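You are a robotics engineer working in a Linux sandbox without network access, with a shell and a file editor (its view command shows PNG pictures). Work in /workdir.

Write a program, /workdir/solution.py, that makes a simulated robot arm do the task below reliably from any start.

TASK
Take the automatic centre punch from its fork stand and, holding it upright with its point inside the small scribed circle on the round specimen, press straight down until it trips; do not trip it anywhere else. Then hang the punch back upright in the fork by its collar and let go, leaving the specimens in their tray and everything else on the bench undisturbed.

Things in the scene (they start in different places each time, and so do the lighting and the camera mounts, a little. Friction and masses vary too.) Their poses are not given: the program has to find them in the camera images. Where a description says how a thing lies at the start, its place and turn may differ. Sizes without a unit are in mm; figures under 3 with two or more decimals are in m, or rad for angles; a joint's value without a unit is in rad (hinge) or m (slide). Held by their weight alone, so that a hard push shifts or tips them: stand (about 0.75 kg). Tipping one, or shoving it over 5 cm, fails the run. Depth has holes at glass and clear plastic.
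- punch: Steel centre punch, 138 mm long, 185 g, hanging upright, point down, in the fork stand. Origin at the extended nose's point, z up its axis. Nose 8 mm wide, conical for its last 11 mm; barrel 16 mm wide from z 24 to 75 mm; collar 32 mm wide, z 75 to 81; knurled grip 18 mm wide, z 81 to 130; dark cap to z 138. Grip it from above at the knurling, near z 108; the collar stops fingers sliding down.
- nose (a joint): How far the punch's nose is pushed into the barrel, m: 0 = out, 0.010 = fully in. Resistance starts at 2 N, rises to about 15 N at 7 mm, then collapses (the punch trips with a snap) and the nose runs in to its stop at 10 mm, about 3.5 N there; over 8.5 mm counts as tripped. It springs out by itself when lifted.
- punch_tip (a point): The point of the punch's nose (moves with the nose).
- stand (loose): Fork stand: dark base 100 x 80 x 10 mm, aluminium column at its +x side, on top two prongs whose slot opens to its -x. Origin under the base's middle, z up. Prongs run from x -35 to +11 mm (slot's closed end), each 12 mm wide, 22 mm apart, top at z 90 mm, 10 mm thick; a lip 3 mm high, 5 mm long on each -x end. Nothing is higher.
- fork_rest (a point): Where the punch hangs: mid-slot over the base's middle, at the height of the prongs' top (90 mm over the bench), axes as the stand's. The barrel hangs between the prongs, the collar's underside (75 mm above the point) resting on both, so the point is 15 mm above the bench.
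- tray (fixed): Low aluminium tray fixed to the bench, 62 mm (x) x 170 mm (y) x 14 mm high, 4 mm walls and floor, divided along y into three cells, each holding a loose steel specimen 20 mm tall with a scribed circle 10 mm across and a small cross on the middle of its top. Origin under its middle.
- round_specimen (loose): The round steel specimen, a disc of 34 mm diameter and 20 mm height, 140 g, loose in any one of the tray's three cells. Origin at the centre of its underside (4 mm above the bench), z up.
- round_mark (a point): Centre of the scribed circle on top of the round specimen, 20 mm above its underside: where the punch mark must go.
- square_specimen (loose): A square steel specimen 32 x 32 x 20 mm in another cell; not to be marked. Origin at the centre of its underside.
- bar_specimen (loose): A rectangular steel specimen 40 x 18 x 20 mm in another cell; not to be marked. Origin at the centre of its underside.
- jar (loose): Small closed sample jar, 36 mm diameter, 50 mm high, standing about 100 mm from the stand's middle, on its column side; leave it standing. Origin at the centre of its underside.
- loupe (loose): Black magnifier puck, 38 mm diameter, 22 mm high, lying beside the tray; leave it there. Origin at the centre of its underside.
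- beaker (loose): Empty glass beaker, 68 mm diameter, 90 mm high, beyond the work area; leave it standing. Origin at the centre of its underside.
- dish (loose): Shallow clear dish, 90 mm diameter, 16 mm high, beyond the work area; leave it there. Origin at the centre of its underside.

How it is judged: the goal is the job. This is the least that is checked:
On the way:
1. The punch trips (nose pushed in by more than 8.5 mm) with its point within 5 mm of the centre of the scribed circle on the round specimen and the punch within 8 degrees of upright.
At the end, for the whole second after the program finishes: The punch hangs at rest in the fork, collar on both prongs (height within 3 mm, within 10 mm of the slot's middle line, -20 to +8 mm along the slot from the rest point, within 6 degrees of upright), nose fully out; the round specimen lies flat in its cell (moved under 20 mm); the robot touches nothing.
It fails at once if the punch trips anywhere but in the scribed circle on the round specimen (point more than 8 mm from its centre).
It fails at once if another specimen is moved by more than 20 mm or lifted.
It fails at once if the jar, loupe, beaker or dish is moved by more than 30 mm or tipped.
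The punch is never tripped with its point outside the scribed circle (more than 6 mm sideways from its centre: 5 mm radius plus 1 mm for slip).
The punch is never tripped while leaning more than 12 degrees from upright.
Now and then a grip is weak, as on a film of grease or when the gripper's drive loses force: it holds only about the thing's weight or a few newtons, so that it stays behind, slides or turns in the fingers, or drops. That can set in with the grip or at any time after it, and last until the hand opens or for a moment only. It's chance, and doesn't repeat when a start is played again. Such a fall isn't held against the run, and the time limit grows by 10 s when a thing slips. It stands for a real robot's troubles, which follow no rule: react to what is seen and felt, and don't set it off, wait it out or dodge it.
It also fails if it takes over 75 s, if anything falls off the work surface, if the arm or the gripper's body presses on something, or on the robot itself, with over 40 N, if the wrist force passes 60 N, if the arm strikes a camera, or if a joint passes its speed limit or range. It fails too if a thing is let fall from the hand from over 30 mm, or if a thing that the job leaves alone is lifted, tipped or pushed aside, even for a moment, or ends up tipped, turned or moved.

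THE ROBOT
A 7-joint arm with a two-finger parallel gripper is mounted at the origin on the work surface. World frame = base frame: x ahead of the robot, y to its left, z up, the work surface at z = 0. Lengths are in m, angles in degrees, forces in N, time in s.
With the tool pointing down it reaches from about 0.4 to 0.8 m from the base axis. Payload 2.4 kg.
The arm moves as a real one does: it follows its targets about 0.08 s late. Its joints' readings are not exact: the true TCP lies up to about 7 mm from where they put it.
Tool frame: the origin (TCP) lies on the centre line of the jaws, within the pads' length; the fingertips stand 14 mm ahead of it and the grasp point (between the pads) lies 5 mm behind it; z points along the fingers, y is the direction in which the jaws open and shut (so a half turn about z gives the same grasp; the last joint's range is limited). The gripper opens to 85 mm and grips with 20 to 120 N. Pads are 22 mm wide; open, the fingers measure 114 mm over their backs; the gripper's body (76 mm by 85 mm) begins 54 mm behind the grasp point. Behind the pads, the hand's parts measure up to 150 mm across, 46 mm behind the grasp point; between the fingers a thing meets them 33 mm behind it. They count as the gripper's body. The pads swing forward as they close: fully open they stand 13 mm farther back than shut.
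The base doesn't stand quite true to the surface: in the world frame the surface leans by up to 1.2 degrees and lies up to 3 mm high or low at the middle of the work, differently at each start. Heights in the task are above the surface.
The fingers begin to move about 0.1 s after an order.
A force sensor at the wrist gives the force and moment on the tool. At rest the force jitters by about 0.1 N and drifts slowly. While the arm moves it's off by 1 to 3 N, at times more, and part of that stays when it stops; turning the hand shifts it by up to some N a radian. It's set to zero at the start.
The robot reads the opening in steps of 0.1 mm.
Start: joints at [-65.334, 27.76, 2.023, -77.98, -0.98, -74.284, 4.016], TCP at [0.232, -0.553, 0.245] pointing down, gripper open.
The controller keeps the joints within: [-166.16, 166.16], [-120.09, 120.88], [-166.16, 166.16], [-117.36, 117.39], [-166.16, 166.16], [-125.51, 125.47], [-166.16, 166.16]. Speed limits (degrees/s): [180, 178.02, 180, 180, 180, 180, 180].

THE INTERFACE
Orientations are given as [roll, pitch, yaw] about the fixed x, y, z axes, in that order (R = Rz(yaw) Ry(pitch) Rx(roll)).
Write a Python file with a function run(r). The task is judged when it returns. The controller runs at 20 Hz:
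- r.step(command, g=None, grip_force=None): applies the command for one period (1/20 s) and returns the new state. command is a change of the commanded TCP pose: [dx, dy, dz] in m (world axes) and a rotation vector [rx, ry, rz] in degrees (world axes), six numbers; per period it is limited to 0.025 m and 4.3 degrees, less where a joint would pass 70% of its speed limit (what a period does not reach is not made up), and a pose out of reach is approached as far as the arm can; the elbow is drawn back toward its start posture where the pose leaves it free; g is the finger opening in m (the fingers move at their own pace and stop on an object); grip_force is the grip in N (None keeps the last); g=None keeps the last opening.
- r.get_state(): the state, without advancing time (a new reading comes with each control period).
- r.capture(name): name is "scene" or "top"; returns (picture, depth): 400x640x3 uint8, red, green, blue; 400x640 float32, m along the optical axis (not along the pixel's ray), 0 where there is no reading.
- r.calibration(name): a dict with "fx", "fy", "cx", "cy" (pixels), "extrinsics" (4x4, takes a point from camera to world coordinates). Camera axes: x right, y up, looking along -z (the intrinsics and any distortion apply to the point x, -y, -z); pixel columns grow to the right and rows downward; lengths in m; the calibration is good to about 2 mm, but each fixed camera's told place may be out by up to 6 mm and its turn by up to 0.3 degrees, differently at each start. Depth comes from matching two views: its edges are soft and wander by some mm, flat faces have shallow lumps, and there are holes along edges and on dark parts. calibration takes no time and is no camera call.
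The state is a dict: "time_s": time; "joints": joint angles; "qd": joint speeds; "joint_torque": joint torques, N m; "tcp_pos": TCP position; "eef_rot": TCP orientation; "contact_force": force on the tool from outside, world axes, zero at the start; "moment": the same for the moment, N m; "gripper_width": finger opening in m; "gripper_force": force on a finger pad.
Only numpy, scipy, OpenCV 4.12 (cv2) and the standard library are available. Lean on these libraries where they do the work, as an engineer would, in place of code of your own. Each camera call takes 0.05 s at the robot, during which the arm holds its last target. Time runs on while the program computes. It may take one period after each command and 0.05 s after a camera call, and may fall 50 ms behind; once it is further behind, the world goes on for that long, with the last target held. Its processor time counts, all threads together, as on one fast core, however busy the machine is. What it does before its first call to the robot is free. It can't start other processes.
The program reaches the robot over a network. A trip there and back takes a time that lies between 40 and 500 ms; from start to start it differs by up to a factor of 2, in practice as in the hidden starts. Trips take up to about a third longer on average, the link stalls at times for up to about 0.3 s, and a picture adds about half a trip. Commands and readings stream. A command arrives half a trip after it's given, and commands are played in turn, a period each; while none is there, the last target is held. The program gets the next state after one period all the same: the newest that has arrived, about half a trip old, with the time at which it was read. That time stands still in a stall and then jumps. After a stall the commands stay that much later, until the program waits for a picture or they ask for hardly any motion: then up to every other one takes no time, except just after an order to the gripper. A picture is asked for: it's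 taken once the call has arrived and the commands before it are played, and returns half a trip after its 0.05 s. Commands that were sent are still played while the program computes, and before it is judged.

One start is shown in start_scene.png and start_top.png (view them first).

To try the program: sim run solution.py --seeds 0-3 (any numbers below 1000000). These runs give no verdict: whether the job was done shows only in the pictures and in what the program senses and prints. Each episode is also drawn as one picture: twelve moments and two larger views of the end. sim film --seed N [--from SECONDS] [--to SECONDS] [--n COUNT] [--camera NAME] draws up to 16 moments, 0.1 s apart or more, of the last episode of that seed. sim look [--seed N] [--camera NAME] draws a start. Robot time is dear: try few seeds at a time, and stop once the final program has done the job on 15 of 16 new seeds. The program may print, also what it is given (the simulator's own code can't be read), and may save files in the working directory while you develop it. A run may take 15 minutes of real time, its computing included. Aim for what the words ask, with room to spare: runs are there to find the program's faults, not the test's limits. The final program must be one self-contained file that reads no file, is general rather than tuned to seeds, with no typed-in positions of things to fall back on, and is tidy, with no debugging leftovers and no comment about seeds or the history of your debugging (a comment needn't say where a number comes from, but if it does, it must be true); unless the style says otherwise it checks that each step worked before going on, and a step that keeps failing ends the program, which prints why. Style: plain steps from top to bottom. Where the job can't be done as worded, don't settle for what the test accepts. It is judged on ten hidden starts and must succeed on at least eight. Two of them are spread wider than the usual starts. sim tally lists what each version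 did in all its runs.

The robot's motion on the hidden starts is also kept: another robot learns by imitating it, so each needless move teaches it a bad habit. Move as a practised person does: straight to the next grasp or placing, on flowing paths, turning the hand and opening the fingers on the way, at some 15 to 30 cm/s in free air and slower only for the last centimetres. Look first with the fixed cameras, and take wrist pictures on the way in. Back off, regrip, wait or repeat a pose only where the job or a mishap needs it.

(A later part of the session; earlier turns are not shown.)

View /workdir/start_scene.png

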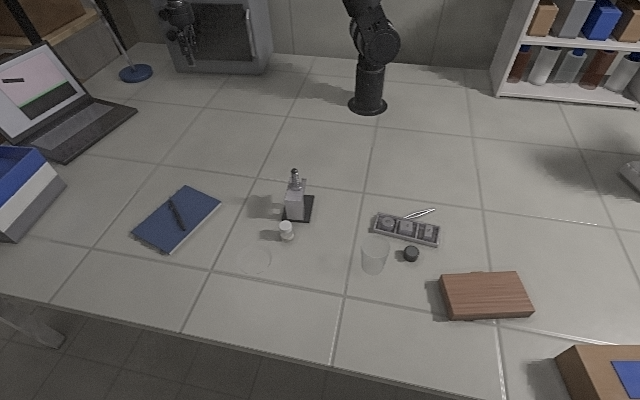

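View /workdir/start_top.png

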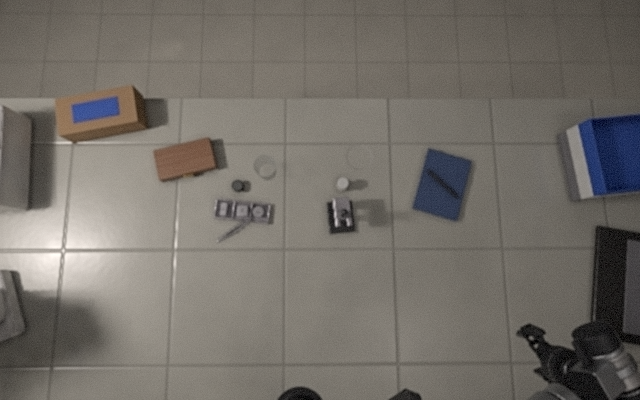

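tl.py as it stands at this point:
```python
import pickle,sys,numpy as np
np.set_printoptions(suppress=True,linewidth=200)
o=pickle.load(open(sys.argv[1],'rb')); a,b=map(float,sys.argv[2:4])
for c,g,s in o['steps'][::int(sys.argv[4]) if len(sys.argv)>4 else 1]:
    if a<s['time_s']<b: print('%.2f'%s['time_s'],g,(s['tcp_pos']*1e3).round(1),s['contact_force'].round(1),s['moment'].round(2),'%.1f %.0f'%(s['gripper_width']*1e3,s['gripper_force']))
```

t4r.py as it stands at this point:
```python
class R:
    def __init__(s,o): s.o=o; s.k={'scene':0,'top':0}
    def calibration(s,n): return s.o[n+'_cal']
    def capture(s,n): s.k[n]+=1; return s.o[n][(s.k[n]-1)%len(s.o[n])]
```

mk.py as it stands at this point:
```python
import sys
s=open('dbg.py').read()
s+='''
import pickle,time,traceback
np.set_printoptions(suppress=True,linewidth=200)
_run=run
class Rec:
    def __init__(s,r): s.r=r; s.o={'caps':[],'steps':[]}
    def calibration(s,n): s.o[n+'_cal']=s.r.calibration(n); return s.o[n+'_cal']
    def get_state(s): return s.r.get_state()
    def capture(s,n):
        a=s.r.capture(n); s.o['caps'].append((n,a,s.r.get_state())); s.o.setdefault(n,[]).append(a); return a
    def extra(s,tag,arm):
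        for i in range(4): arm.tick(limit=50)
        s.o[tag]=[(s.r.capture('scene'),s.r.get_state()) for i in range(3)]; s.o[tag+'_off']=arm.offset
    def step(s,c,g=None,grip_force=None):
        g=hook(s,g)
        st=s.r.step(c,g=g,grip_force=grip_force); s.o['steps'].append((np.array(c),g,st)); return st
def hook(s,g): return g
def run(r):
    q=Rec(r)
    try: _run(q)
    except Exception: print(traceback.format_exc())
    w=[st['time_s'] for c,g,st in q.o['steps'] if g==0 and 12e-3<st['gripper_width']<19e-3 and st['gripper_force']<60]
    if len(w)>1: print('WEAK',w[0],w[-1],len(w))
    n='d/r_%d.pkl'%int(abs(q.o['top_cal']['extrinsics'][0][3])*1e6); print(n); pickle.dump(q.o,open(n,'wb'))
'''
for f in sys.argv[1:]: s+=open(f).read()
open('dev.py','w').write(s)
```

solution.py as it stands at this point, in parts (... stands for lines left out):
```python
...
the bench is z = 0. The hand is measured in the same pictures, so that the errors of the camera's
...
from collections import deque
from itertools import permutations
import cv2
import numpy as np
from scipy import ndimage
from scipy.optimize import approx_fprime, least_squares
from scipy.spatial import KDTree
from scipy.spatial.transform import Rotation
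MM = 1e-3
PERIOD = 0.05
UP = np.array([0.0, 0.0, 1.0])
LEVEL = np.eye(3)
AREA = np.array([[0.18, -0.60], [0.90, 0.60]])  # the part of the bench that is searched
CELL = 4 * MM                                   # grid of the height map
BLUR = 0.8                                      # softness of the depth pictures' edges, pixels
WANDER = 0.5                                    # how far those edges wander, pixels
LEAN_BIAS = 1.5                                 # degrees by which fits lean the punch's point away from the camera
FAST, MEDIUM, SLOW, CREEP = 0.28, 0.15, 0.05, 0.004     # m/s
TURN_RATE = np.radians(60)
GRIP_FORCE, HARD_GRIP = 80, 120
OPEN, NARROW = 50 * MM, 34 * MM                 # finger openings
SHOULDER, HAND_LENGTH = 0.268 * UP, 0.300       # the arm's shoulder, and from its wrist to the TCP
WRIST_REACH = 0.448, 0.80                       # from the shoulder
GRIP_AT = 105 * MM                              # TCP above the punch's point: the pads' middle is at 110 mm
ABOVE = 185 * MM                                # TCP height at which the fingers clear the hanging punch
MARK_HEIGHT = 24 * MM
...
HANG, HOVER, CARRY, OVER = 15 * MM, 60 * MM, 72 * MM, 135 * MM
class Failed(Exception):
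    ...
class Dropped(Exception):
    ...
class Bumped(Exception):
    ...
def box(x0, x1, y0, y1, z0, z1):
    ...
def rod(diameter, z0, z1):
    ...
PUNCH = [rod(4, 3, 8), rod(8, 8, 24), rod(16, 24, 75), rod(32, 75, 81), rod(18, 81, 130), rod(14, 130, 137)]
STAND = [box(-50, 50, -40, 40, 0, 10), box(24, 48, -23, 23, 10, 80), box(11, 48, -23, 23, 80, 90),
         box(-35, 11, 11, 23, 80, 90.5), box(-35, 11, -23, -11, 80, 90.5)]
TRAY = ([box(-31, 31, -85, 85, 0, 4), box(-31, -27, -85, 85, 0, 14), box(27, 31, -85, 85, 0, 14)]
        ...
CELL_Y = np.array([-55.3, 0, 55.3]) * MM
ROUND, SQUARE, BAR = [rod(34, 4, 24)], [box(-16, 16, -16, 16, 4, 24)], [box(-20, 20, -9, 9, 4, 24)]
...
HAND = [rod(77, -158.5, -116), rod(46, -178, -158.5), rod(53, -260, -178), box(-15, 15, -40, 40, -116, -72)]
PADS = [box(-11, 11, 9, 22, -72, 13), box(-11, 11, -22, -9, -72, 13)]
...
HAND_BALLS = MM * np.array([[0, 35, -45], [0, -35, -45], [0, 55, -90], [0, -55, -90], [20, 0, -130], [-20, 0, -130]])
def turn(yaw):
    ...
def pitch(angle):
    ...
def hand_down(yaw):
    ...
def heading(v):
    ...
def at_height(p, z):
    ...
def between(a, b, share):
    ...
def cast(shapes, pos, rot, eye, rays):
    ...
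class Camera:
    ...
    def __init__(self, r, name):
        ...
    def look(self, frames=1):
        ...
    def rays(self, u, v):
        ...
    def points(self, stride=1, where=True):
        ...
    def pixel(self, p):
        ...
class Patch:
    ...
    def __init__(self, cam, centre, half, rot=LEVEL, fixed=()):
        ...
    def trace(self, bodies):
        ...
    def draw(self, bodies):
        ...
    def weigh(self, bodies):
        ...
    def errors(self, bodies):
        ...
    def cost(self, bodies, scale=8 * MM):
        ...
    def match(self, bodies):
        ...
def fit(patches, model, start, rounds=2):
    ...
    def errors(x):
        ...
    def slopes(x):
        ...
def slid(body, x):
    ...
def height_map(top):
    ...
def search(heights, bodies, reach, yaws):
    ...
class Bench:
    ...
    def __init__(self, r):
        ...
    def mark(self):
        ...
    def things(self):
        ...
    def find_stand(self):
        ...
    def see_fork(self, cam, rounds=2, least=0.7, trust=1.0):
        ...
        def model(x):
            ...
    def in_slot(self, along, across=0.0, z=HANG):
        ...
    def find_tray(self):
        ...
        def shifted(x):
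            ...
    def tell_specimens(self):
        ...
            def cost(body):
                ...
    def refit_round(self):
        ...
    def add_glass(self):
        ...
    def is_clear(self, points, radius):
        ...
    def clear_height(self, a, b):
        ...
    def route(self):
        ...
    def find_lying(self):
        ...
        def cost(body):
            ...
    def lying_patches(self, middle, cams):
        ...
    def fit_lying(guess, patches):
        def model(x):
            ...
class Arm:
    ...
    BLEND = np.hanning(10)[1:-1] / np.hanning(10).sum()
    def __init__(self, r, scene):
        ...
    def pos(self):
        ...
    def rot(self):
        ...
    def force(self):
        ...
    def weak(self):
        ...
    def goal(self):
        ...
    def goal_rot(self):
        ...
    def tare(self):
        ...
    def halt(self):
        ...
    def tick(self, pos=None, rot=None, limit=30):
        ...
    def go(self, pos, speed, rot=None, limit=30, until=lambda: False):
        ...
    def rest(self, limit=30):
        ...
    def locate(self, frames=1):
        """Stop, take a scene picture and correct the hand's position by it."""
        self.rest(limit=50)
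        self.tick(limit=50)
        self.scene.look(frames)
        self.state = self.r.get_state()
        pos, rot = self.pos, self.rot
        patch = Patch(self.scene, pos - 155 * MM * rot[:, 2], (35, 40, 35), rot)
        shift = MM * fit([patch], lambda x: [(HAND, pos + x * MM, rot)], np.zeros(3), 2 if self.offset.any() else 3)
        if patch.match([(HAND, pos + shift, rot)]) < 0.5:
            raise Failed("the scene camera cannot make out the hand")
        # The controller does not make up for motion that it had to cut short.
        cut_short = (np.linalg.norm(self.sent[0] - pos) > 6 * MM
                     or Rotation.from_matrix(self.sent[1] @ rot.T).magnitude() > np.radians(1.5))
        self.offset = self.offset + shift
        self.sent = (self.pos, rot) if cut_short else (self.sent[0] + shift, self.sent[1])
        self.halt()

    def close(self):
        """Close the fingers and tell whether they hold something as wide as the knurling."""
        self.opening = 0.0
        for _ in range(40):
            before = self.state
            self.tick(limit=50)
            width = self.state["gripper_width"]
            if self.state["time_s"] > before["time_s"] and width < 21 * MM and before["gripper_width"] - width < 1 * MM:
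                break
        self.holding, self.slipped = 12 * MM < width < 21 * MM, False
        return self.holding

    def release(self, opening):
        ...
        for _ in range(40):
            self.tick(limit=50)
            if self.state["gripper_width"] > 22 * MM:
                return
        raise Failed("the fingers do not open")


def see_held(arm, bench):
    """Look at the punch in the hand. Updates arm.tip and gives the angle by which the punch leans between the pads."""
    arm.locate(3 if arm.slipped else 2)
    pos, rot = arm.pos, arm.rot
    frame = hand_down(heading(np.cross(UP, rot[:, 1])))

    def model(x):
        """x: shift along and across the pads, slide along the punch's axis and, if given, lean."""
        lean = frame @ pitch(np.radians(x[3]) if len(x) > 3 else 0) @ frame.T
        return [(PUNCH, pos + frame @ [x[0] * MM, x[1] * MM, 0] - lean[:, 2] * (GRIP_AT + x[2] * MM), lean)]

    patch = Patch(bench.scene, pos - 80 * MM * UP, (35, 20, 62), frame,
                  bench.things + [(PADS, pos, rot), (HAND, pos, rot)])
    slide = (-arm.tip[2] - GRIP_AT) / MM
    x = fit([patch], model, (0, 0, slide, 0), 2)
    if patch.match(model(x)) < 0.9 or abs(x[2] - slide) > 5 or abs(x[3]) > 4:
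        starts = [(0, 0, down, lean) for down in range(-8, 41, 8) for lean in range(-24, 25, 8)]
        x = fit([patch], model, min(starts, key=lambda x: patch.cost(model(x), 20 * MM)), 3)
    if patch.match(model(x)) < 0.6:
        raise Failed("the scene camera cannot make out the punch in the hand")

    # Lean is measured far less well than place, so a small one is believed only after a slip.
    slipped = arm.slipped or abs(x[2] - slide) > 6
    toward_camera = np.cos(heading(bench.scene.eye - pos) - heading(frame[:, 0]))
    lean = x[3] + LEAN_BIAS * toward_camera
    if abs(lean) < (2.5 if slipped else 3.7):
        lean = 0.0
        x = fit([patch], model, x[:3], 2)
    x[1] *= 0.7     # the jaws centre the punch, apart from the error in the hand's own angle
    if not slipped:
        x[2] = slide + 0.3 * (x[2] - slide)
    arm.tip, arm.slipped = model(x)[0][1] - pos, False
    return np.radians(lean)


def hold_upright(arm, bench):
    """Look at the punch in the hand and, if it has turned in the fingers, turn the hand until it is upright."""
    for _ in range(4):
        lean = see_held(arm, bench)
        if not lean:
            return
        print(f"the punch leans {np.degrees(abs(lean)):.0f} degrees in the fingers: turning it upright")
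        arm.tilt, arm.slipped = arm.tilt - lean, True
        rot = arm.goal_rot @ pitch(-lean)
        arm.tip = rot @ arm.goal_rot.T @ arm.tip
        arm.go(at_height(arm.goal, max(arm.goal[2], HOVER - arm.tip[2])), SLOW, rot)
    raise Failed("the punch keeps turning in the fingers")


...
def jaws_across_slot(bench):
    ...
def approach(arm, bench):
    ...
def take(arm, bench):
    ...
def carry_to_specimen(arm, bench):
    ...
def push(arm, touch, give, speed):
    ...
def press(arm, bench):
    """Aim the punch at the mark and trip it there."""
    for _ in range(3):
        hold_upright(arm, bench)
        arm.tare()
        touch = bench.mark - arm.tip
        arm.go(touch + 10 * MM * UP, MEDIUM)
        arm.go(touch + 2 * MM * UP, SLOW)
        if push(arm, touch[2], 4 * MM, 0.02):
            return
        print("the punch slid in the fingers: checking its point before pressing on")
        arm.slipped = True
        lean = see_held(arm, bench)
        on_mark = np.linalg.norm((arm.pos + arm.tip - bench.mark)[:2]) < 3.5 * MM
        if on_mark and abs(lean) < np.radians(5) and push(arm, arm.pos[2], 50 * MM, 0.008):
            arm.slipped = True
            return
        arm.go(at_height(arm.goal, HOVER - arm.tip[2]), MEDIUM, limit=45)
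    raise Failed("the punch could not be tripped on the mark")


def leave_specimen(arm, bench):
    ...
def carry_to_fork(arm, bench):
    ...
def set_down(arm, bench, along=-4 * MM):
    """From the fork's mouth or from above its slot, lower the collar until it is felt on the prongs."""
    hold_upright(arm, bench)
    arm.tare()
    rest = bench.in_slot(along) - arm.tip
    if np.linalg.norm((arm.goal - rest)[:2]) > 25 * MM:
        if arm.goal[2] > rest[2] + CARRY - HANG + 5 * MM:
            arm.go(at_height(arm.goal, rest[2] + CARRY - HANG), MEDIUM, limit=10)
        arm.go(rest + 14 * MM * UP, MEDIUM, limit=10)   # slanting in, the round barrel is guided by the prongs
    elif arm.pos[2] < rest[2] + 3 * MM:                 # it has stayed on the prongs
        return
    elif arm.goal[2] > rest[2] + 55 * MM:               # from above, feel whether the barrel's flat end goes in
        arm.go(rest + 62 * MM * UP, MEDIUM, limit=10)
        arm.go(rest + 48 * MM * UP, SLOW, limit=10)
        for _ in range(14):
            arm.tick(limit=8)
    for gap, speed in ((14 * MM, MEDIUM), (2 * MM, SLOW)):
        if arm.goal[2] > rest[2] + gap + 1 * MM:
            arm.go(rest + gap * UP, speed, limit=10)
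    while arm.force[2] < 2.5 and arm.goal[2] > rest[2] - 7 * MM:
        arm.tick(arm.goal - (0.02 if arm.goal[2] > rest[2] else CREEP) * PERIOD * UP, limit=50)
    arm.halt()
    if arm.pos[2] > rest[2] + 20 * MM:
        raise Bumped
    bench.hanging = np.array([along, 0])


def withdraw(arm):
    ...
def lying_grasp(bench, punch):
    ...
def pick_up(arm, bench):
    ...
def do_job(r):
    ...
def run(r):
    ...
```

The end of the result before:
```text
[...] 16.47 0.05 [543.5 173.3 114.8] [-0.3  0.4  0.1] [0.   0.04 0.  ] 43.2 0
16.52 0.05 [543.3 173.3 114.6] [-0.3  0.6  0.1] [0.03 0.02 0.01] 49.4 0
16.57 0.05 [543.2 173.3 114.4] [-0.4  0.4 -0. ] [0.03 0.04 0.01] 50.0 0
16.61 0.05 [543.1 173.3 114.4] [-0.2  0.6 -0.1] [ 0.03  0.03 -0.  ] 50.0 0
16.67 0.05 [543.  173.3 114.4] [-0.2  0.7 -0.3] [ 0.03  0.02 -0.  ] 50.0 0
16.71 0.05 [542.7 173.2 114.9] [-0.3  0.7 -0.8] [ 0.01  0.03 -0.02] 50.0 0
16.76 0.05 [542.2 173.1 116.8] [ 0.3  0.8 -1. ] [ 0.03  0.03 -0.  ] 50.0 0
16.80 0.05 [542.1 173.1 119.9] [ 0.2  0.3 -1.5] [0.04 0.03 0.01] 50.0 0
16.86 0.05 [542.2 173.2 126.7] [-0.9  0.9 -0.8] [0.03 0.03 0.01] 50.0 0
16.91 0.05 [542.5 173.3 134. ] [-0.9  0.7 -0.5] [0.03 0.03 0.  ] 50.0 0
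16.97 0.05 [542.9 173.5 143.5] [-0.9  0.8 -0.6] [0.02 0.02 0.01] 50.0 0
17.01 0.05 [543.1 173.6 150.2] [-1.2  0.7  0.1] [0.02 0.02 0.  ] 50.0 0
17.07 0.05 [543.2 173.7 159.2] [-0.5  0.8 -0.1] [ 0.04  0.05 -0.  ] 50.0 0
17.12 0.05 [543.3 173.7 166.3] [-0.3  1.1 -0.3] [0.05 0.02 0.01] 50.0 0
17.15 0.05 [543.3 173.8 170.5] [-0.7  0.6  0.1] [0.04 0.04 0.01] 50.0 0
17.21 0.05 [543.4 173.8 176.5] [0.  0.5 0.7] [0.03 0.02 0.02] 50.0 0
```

```bash
cd /workdir; python3 - <<'E'
s=open('solution.py').read()
def rep(a,b):
    global s
    assert s.count(a)==1,(a,s.count(a)); s=s.replace(a,b)
rep('''def see_held(arm, bench):
    """Look at the punch in the hand. Updates arm.tip and gives the angle by which the punch leans between the pads."""
''','''def see_held(arm, bench, tolerance=0):
    """Look at the punch in the hand and update arm.tip.

    Gives the angle by which it leans between the pads (0 if under the tolerance, in degrees) and whether it slipped.
    """
''')
rep("if abs(lean) < (2.5 if slipped else 3.7):","if abs(lean) < max(tolerance, 2.5 if slipped else 3.7):")
rep('''    if not slipped:
        x[2] = slide + 0.3 * (x[2] - slide)
''','''    x[2] = max(slide + 0.3 * (x[2] - slide) if abs(x[2] - slide) < 6 else x[2], -11)    # the collar stops it at -11
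''')
rep("    return np.radians(lean)\n","    return np.radians(lean), slipped\n")
rep('''def hold_upright(arm, bench):
    """Look at the punch in the hand and, if it has turned in the fingers, turn the hand until it is upright."""
''','''def hold_upright(arm, bench, tolerance=0):
    """Look at the punch in the hand and, if it leans, turn the hand until it is upright. Tells whether it slipped."""
''')
rep('''        lean = see_held(arm, bench)
        if not lean:
            return
''','''        lean, slipped = see_held(arm, bench, tolerance)
        if not lean:
            return slipped
''')
rep("        lean = see_held(arm, bench)\n","        lean, _ = see_held(arm, bench)\n")
rep('''0.008):
            arm.slipped = True
''','''0.008):
            arm.tip[2] = MARK_HEIGHT - 10 * MM - arm.pos[2]     # its length as felt, with the nose 10 mm in
''')
rep('''    hold_upright(arm, bench)
    arm.tare()
    rest =''','''    unsure = hold_upright(arm, bench, 5)
    arm.tare()
    rest =''')
rep('''    for gap, speed in ((14 * MM, MEDIUM), (2 * MM, SLOW)):
''','''    # After a slip the collar's height is known less well, so it is felt for from higher up.
    for gap, speed in ((14 * MM, MEDIUM), (8 * MM if unsure else 2 * MM, SLOW)):
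''')
rep('''rest[2] - 7 * MM:
        arm.tick(arm.goal - (0.02 if arm.goal[2] > rest[2] else CREEP) * PERIOD * UP, limit=50)
    arm.halt()
    if arm.pos[2] > rest[2] + 20 * MM:
        raise Bumped
''','''rest[2] - 8 * MM:
        speed = 0.006 if unsure else 0.02 if arm.goal[2] > rest[2] + 0.5 * MM else CREEP
        arm.tick(arm.goal - speed * PERIOD * UP, limit=50)
    arm.halt()
    if arm.pos[2] > rest[2] + 20 * MM:
        raise Bumped
    if arm.force[2] >= 2.5:                             # ease off to the height at which it touched
        arm.tick(at_height(arm.goal, min(arm.pos[2] - 0.5 * MM, arm.goal[2] + 4 * MM)), limit=np.inf)
''')
rep('''            self.tick(limit=50)
            if self.state["gripper_width"] > 22''','''            self.tick(limit=np.inf)
            if self.state["gripper_width"] > 22''')
open('solution.py','w').write(s)
E
awk 'length>120{print FNR}' solution.py; sim run solution.py --seeds 105 | grep -v drawn;  sed -i "s/open('dbg.py')/open('solution.py')/" mk.py; python3 mk.py h_slide.py; sim run dev.py --seeds 105 | grep -v drawn; python3 mk.py h_drop.py; sim run dev.py --seeds 30-31 | grep -v drawn
```

```text
seed 105: ran (17.87 s, 0.48 s of it while the program computed)
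  peaks (forces smoothed over 0.04 s; joint_speed as a share of its limit): {'wrist_N': 16.95, 'joint_speed': 0.22}
  printed:
    tripped at 10.3 s: 15 N at most, 11.5 mm of travel
    done: the punch hangs -5 mm along and -3 mm across the slot from its rest
1 run
seed 105: ran (14.21 s, 0.8 s of it while the program computed)
  peaks (forces smoothed over 0.04 s; joint_speed as a share of its limit): {'wrist_N': 8.37, 'joint_speed': 0.21}
  printed:
    the punch slid in the fingers: checking its point before pressing on
    stopped: the scene camera cannot make out the punch in the hand
    d/r_412355.pkl
1 run
seed 30: ran (38.46 s, 1.07 s of it while the program computed)
  peaks (forces smoothed over 0.04 s; joint_speed as a share of its limit): {'wrist_N': 13.79, 'joint_speed': 0.56}
  printed:
    the punch slipped out of the fingers
    tripped at 32.0 s: 16 N at most, 11.3 mm of travel
    done: the punch hangs -4 mm along and -1 mm across the slot from its rest
    WEAK 7.8917 14.55 2
    d/r_391545.pkl
seed 31: ran (49.42 s, 1.71 s of it while the program computed)
  peaks (forces smoothed over 0.04 s; joint_speed as a share of its limit): {'wrist_N': 13.93, 'joint_speed': 0.44}
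  printed:
    the punch slipped out of the fingers
    tripped at 41.9 s: 16 N at most, 11.2 mm of travel
    done: the punch hangs -2 mm along and -2 mm across the slot from its rest
    d/r_382575.pkl
2 run
```

```bash
cd /workdir; python3 tl.py d/r_412355.pkl 9 14 2; cat > t14.py <<'E'
import pickle,types,re
src=open('solution.py').read().replace("    # Lean is measured","    print('free',x.round(1),patch.match(model(x)))\n    # Lean is measured")
exec(src)
from t4r import R
o=pickle.load(open('d/r_412355.pkl','rb')); r=R(o); b=Bench(r); C=[c for c in o['caps'] if c[0]=='scene']; print([round(c[2]['time_s'],1) for c in C])
r.get_state=lambda:C[r.k['scene']-1][2]; r.step=lambda *a,**k:r.get_state()
arm=Arm(r,b.scene); arm.locate(); print(see_held(arm,b),arm.tip); arm.slipped=True; print(see_held(arm,b),arm.tip,(arm.pos+arm.tip-b.mark)/MM)
E
python3 t14.py
```

```text
9.10 0.0 [558.3 254.9 167.1] [-1.1 -0.5 -1.8] [ 0.01  0.04 -0.02] 16.2 78
9.20 0.0 [558.9 255.2 163.7] [-0.4 -0.8 -0.9] [ 0.02 -0.06 -0.02] 16.2 78
9.31 0.0 [555.8 254.5 152.7] [-1.1 -0.2 -1.5] [ 0.02 -0.03 -0.02] 16.2 78
9.40 0.0 [552.7 253.9 142.3] [-0.3 -0.  -2.3] [-0.    0.02 -0.01] 16.2 78
9.50 0.0 [551.7 253.8 135.1] [-0.7 -0.6 -2.4] [ 0.01 -0.01 -0.02] 16.2 78
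9.59 0.0 [552.1 254.  132.1] [-0.6 -0.2 -2.3] [ 0.   -0.02 -0.03] 16.2 78
9.70 0.0182 [552.4 254.  130.5] [-1.8 -0.5  2.7] [-0.09  0.36 -0.04] 16.2 78
9.81 0.0182 [552.6 254.  128.9] [-2.5 -0.6  6.1] [-0.11  0.5  -0.01] 16.2 79
9.89 0.0182 [552.6 254.  127.5] [-3.  -0.9  8.6] [-0.11  0.63 -0.04] 16.2 79
10.01 0.0182 [552.9 254.2 124.7] [-0.6 -0.4 -0.2] [-0.    0.   -0.02] 18.2 0
10.99 0.0182 [551.9 253.6 121.1] [-0.9 -0.2  0.4] [ 0.03  0.   -0.02] 18.2 0
11.10 0.0182 [552.  253.7 121.2] [-0.9 -0.4  0.1] [-0.   -0.02 -0.03] 18.2 0
11.12 0.0182 [552.  254.  121.3] [-1.1 -0.2 -0.1] [ 0.02 -0.01 -0.02] 18.2 0
11.12 0.0182 [552.  254.  121.3] [-1.1 -0.2 -0.1] [ 0.02 -0.01 -0.02] 18.2 0
11.39 0.0182 [552.7 254.  125.3] [-0.7 -0.2  0.3] [ 0.02 -0.03 -0.03] 18.2 0
11.50 0.0182 [552.4 254.  125.4] [-0.6 -0.3 -0.4] [ 0.01 -0.04 -0.03] 18.2 0
11.60 0.0182 [551.6 253.7 128.9] [-0.6 -0.4 -0.2] [ 0.01  0.   -0.02] 18.2 0
11.69 0.0182 [552.3 253.8 136.3] [-0.3 -0.7  0. ] [ 0.01 -0.02 -0.02] 18.2 0
11.80 0.0182 [552.7 254.  145.3] [-0.5  0.3  0.1] [ 0.02 -0.02 -0.03] 18.2 0
[0.7, 0.9, 3.5, 8.5, 8.8, 10.3, 10.6, 10.8, 12.3, 12.5, 12.8]
free [ 3.   0.7  0.3 -0.8] 0.9788135593220338
(np.float64(0.0), np.False_) [ 0.00287019 -0.0005051  -0.10483948]
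free [-1.7  0.4 -7.6  1. ] 0.9943502824858758
(np.float64(0.0), True) [-0.00146555 -0.00023846 -0.09709117] [-4.10952988 -0.08914822 -1.31738754]
```

```bash
cd /workdir; sed -i 's/\[:2\]) < 3.5 \* MM/[:2]) < 4.5 * MM/' solution.py; grep -n "on_mark =" solution.py; sim run solution.py --seeds 200-207 | grep -v -e drawn -e printed
```

```text
720:        on_mark = np.linalg.norm((arm.pos + arm.tip - bench.mark)[:2]) < 4.5 * MM
seed 200: ran (16.95 s, 0.48 s of it while the program computed)
  peaks (forces smoothed over 0.04 s; joint_speed as a share of its limit): {'wrist_N': 17.34, 'joint_speed': 0.23}
    tripped at 9.8 s: 16 N at most, 11.2 mm of travel
    done: the punch hangs -5 mm along and -3 mm across the slot from its rest
seed 201: ran (24.44 s, 0.57 s of it while the program computed)
  peaks (forces smoothed over 0.04 s; joint_speed as a share of its limit): {'wrist_N': 18.51, 'joint_speed': 0.21}
    the punch slid in the fingers: checking its point before pressing on
    tripped at 15.1 s: 16 N at most, 11.2 mm of travel
    done: the punch hangs -4 mm along and +2 mm across the slot from its rest
seed 202: ran (21.22 s, 0.51 s of it while the program computed)
  peaks (forces smoothed over 0.04 s; joint_speed as a share of its limit): {'wrist_N': 14.77, 'joint_speed': 0.2}
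    the grip is weak: gripping afresh
    the grip is weak: gripping afresh
    tripped at 14.2 s: 16 N at most, 11.3 mm of travel
    done: the punch hangs +0 mm along and -3 mm across the slot from its rest
seed 203: ran (22.32 s, 0.57 s of it while the program computed)
  peaks (forces smoothed over 0.04 s; joint_speed as a share of its limit): {'wrist_N': 13.72, 'joint_speed': 0.16}
    the grip is weak: gripping afresh
    tripped at 15.4 s: 15 N at most, 11.3 mm of travel
    done: the punch hangs -2 mm along and -0 mm across the slot from its rest
seed 204: ran (17.65 s, 0.61 s of it while the program computed)
  peaks (forces smoothed over 0.04 s; joint_speed as a share of its limit): {'wrist_N': 15.14, 'joint_speed': 0.19}
    tripped at 10.5 s: 16 N at most, 11.4 mm of travel
    done: the punch hangs -4 mm along and -1 mm across the slot from its rest
seed 205: ran (18.05 s, 0.55 s of it while the program computed)
  peaks (forces smoothed over 0.04 s; joint_speed as a share of its limit): {'wrist_N': 18.09, 'joint_speed': 0.19}
    tripped at 10.8 s: 16 N at most, 11.5 mm of travel
    done: the punch hangs -3 mm along and -1 mm across the slot from its rest
seed 206: ran (17.62 s, 0.5 s of it while the program computed)
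  peaks (forces smoothed over 0.04 s; joint_speed as a share of its limit): {'wrist_N': 17.56, 'joint_speed': 0.19}
    tripped at 10.5 s: 16 N at most, 11.5 mm of travel
    done: the punch hangs -4 mm along and -1 mm across the slot from its rest
seed 207: ran (17.74 s, 0.58 s of it while the program computed)
  peaks (forces smoothed over 0.04 s; joint_speed as a share of its limit): {'wrist_N': 17.36, 'joint_speed': 0.22}
    tripped at 10.7 s: 15 N at most, 11.3 mm of travel
    done: the punch hangs -1 mm along and +0 mm across the slot from its rest
8 run
```

```bash
cd /workdir; sim run solution.py --seeds 208-215 | grep -v -e drawn -e printed; sim tally | tail -25; ls pics | grep _20
```

```text
seed 208: ran (18.68 s, 0.6 s of it while the program computed)
  peaks (forces smoothed over 0.04 s; joint_speed as a share of its limit): {'wrist_N': 14.8, 'joint_speed': 0.18}
    tripped at 10.9 s: 16 N at most, 11.3 mm of travel
    done: the punch hangs -3 mm along and -2 mm across the slot from its rest
seed 209: ran (19.73 s, 0.73 s of it while the program computed)
  peaks (forces smoothed over 0.04 s; joint_speed as a share of its limit): {'wrist_N': 16.6, 'joint_speed': 0.18}
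    tripped at 12.3 s: 16 N at most, 11.4 mm of travel
    done: the punch hangs -4 mm along and -0 mm across the slot from its rest
seed 210: ran (15.97 s, 0.56 s of it while the program computed)
  peaks (forces smoothed over 0.04 s; joint_speed as a share of its limit): {'wrist_N': 17.33, 'joint_speed': 0.2}
    tripped at 10.1 s: 16 N at most, 11.3 mm of travel
    done: the punch hangs -4 mm along and -1 mm across the slot from its rest
seed 211: ran (15.58 s, 0.52 s of it while the program computed)
  peaks (forces smoothed over 0.04 s; joint_speed as a share of its limit): {'wrist_N': 16.18, 'joint_speed': 0.21}
    tripped at 9.2 s: 15 N at most, 11.3 mm of travel
    done: the punch hangs -3 mm along and -2 mm across the slot from its rest
seed 212: ran (18.57 s, 0.47 s of it while the program computed)
  peaks (forces smoothed over 0.04 s; joint_speed as a share of its limit): {'wrist_N': 14.19, 'joint_speed': 0.19}
    tripped at 11.5 s: 16 N at most, 11.1 mm of travel
    done: the punch hangs -2 mm along and -2 mm across the slot from its rest
seed 213: ran (18.58 s, 0.62 s of it while the program computed)
  peaks (forces smoothed over 0.04 s; joint_speed as a share of its limit): {'wrist_N': 14.87, 'joint_speed': 0.19}
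    tripped at 11.8 s: 16 N at most, 11.5 mm of travel
    done: the punch hangs -4 mm along and -0 mm across the slot from its rest
seed 214: ran (18.46 s, 0.55 s of it while the program computed)
  peaks (forces smoothed over 0.04 s; joint_speed as a share of its limit): {'wrist_N': 37.52, 'joint_speed': 0.2}
    tripped at 10.5 s: 16 N at most, 11.3 mm of travel
    done: the punch hangs -4 mm along and +1 mm across the slot from its rest
seed 215: ran (20.46 s, 0.51 s of it while the program computed)
  peaks (forces smoothed over 0.04 s; joint_speed as a share of its limit): {'wrist_N': 13.61, 'joint_speed': 0.2}
    tripped at 11.1 s: 16 N at most, 11.4 mm of travel
    done: the punch hangs -2 mm along and -1 mm across the slot from its rest
8 run
versions 1-4: 13 runs
version 5, dev.py: 10 runs, on seeds 3-12; peak wrist force 30 N, highest fall 0 mm, largest shift of a thing to be left alone 0 mm
version 6, dev.py: 8 runs, on seeds 11-18; peak wrist force 44 N, highest fall 0 mm, largest shift of a thing to be left alone 0 mm
version 7, dev.py: 4 runs, on seeds 19-22; peak wrist force 22 N, highest fall 109 mm, largest shift of a thing to be left alone 0 mm
version 8, dev.py: 2 runs, on seeds 23-24; peak wrist force 23 N, highest fall 4 mm, largest shift of a thing to be left alone 2 mm
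version 9, dev.py: 3 runs, on seeds 25-27; peak wrist force 24 N, highest fall 0 mm, largest shift of a thing to be left alone 0 mm
version 10, dev.py: 2 runs, on seeds 23,28; peak wrist force 24 N, highest fall 1 mm, largest shift of a thing to be left alone 1 mm
version 11, solution.py: 8 runs, on seeds 100-107; peak wrist force 48 N, highest fall 0 mm, largest shift of a thing to be left alone 1 mm
version 12, dev.py: 2 runs, on seeds 103,105; peak wrist force 47 N, highest fall 0 mm, largest shift of a thing to be left alone 0 mm
version 13, solution.py: 1 runs, on seeds 105; peak wrist force 17 N, highest fall 0 mm, largest shift of a thing to be left alone 0 mm
version 14, dev.py: 1 runs, on seeds 105; peak wrist force 8 N, highest fall 7 mm, largest shift of a thing to be left alone 2 mm
version 15, dev.py: 2 runs, on seeds 30-31; peak wrist force 14 N, highest fall 64 mm, largest shift of a thing to be left alone 45 mm
version 16, solution.py as it stands: 16 runs, on seeds 200-215; peak wrist force 38 N, highest fall 0 mm, largest shift of a thing to be left alone 0 mm
film_35_20.png
film_64_200.png
film_64_201.png
film_64_202.png
film_64_203.png
film_64_204.png
film_64_205.png
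film_64_206.png
film_64_207.png
film_72_208.png
film_72_209.png
```

```bash
cd /workdir; ls pics | grep -e _214 -e _31.png -e _30.png; python3 - <<'E'
import cv2,glob,numpy as np
o=[]
for s in range(200,216):
    a=cv2.imread(sorted(glob.glob('pics/film_*_%d.png'%s))[-1]); o.append(a[675+30:675+360,600+130:600+530])
cv2.imwrite('pics/o.png',np.vstack([np.hstack(o[i:i+4]) for i in range(0,16,4)]))
cv2.imwrite('pics/o2.png',np.hstack([cv2.imread(sorted(glob.glob('pics/film_*_%d.png'%s))[-1]) for s in(30,31)]))
E
grep -n -i -e DBG -e seed solution.py; python3 -m py_compile solution.py
```

View /workdir/pics/o.png

View /workdir/pics/o2.png

```text
film_56_30.png
film_56_31.png
film_72_214.png
```

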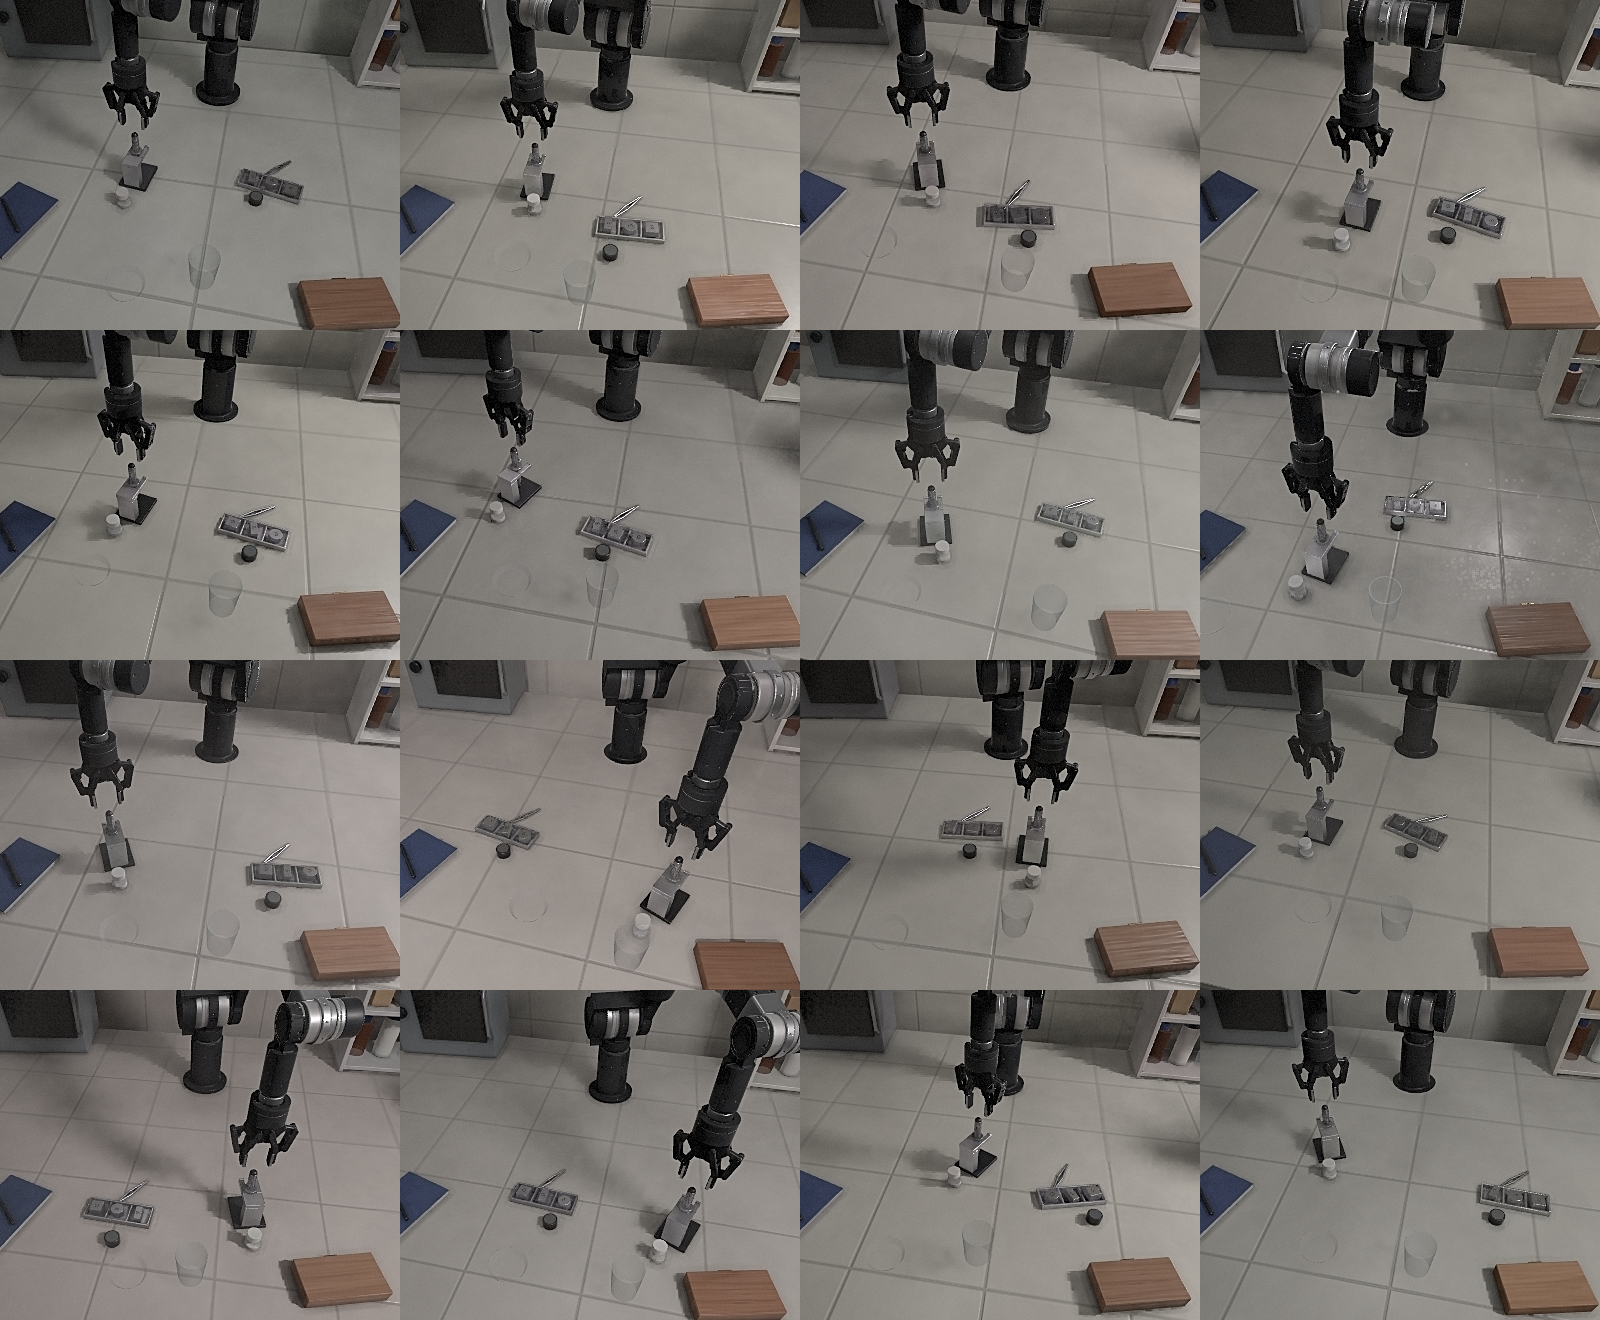

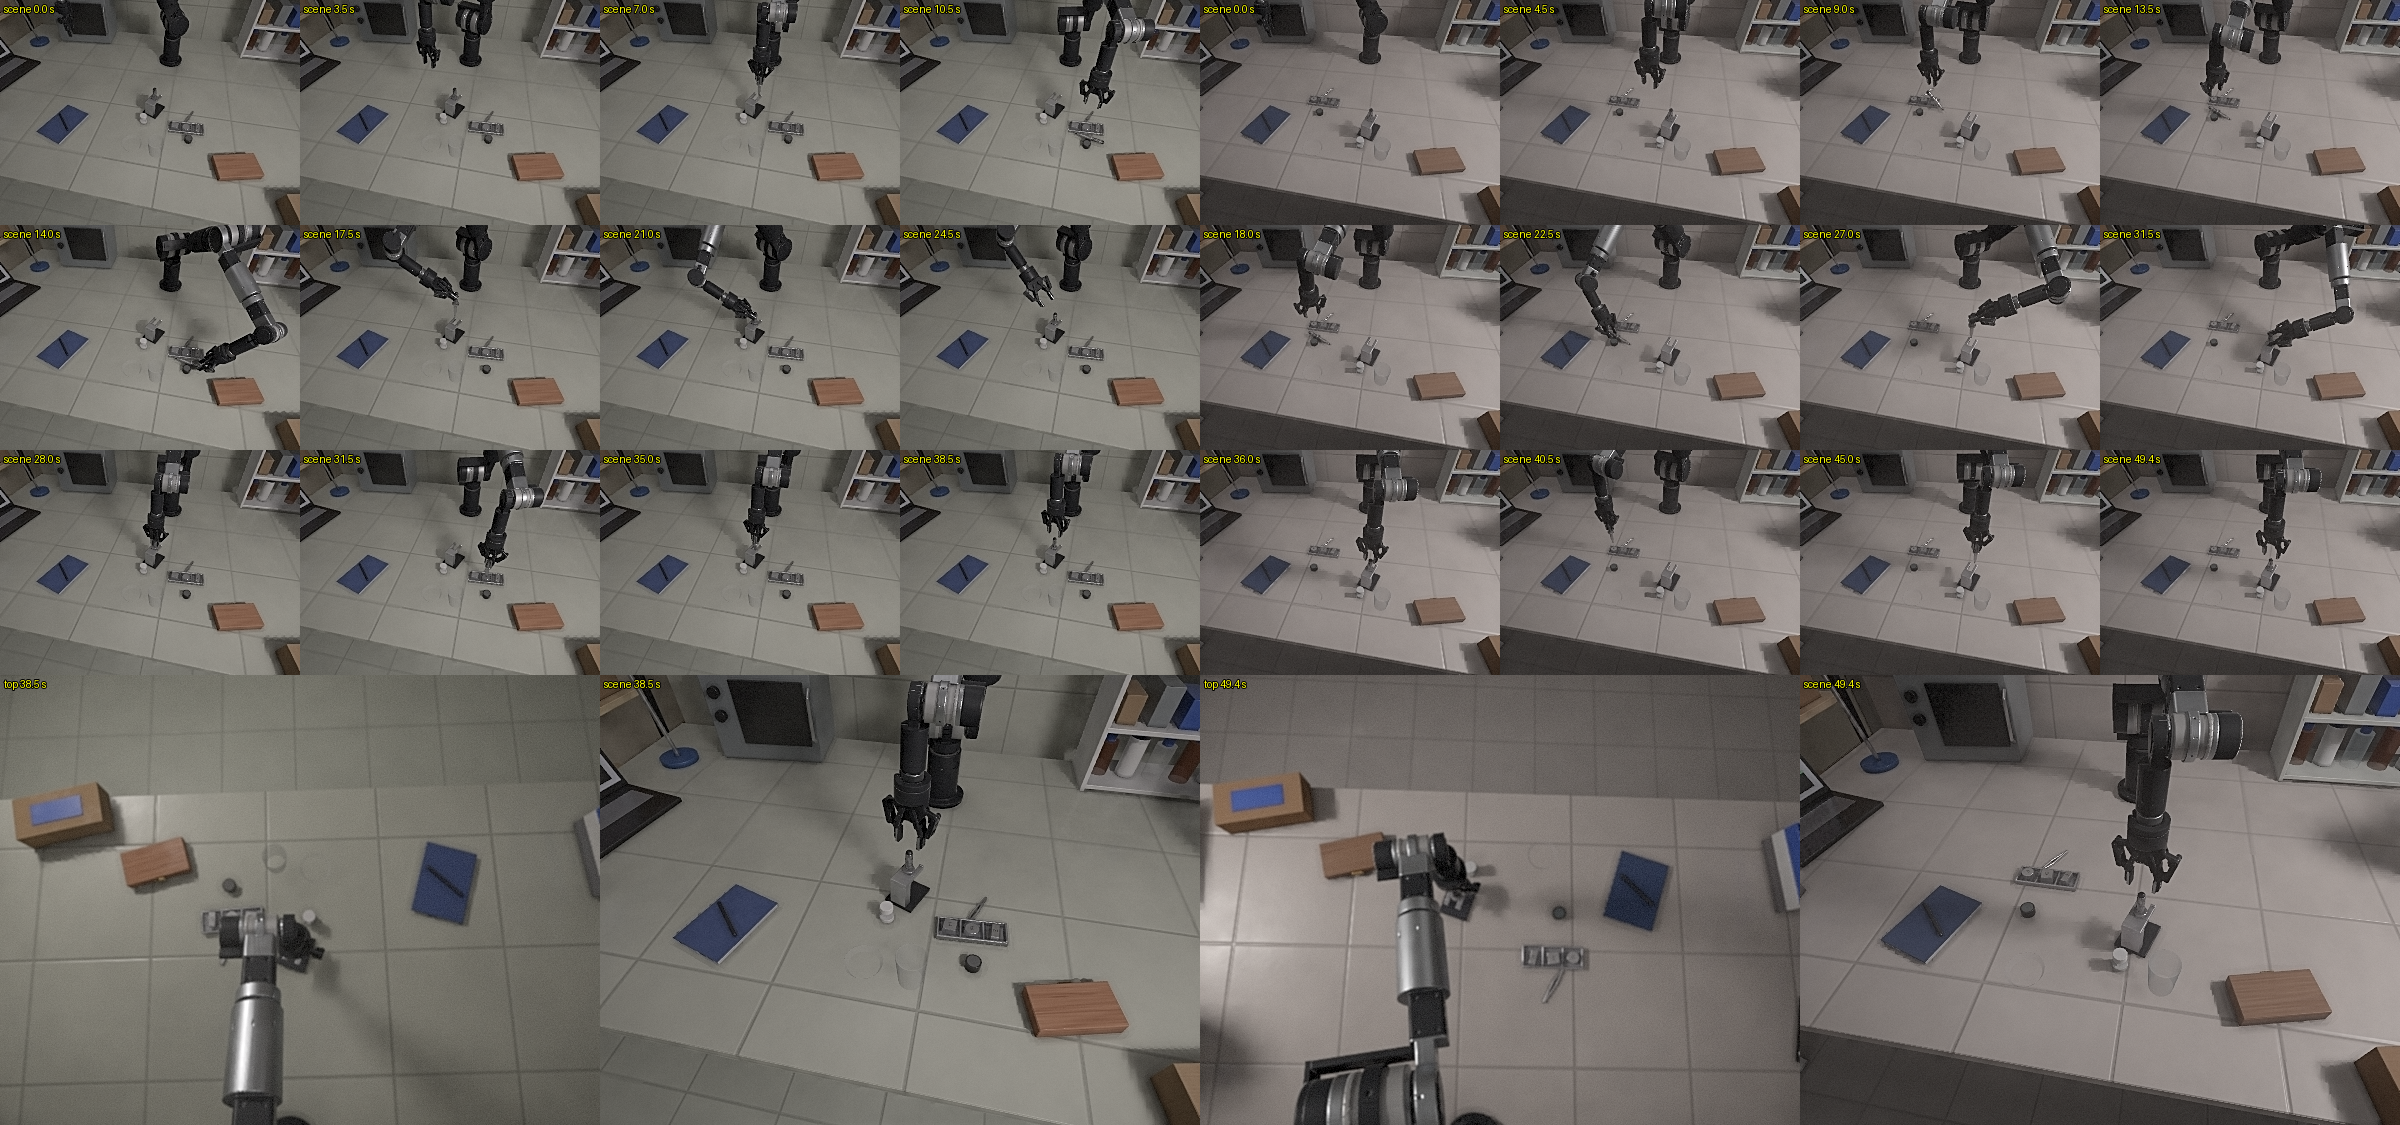

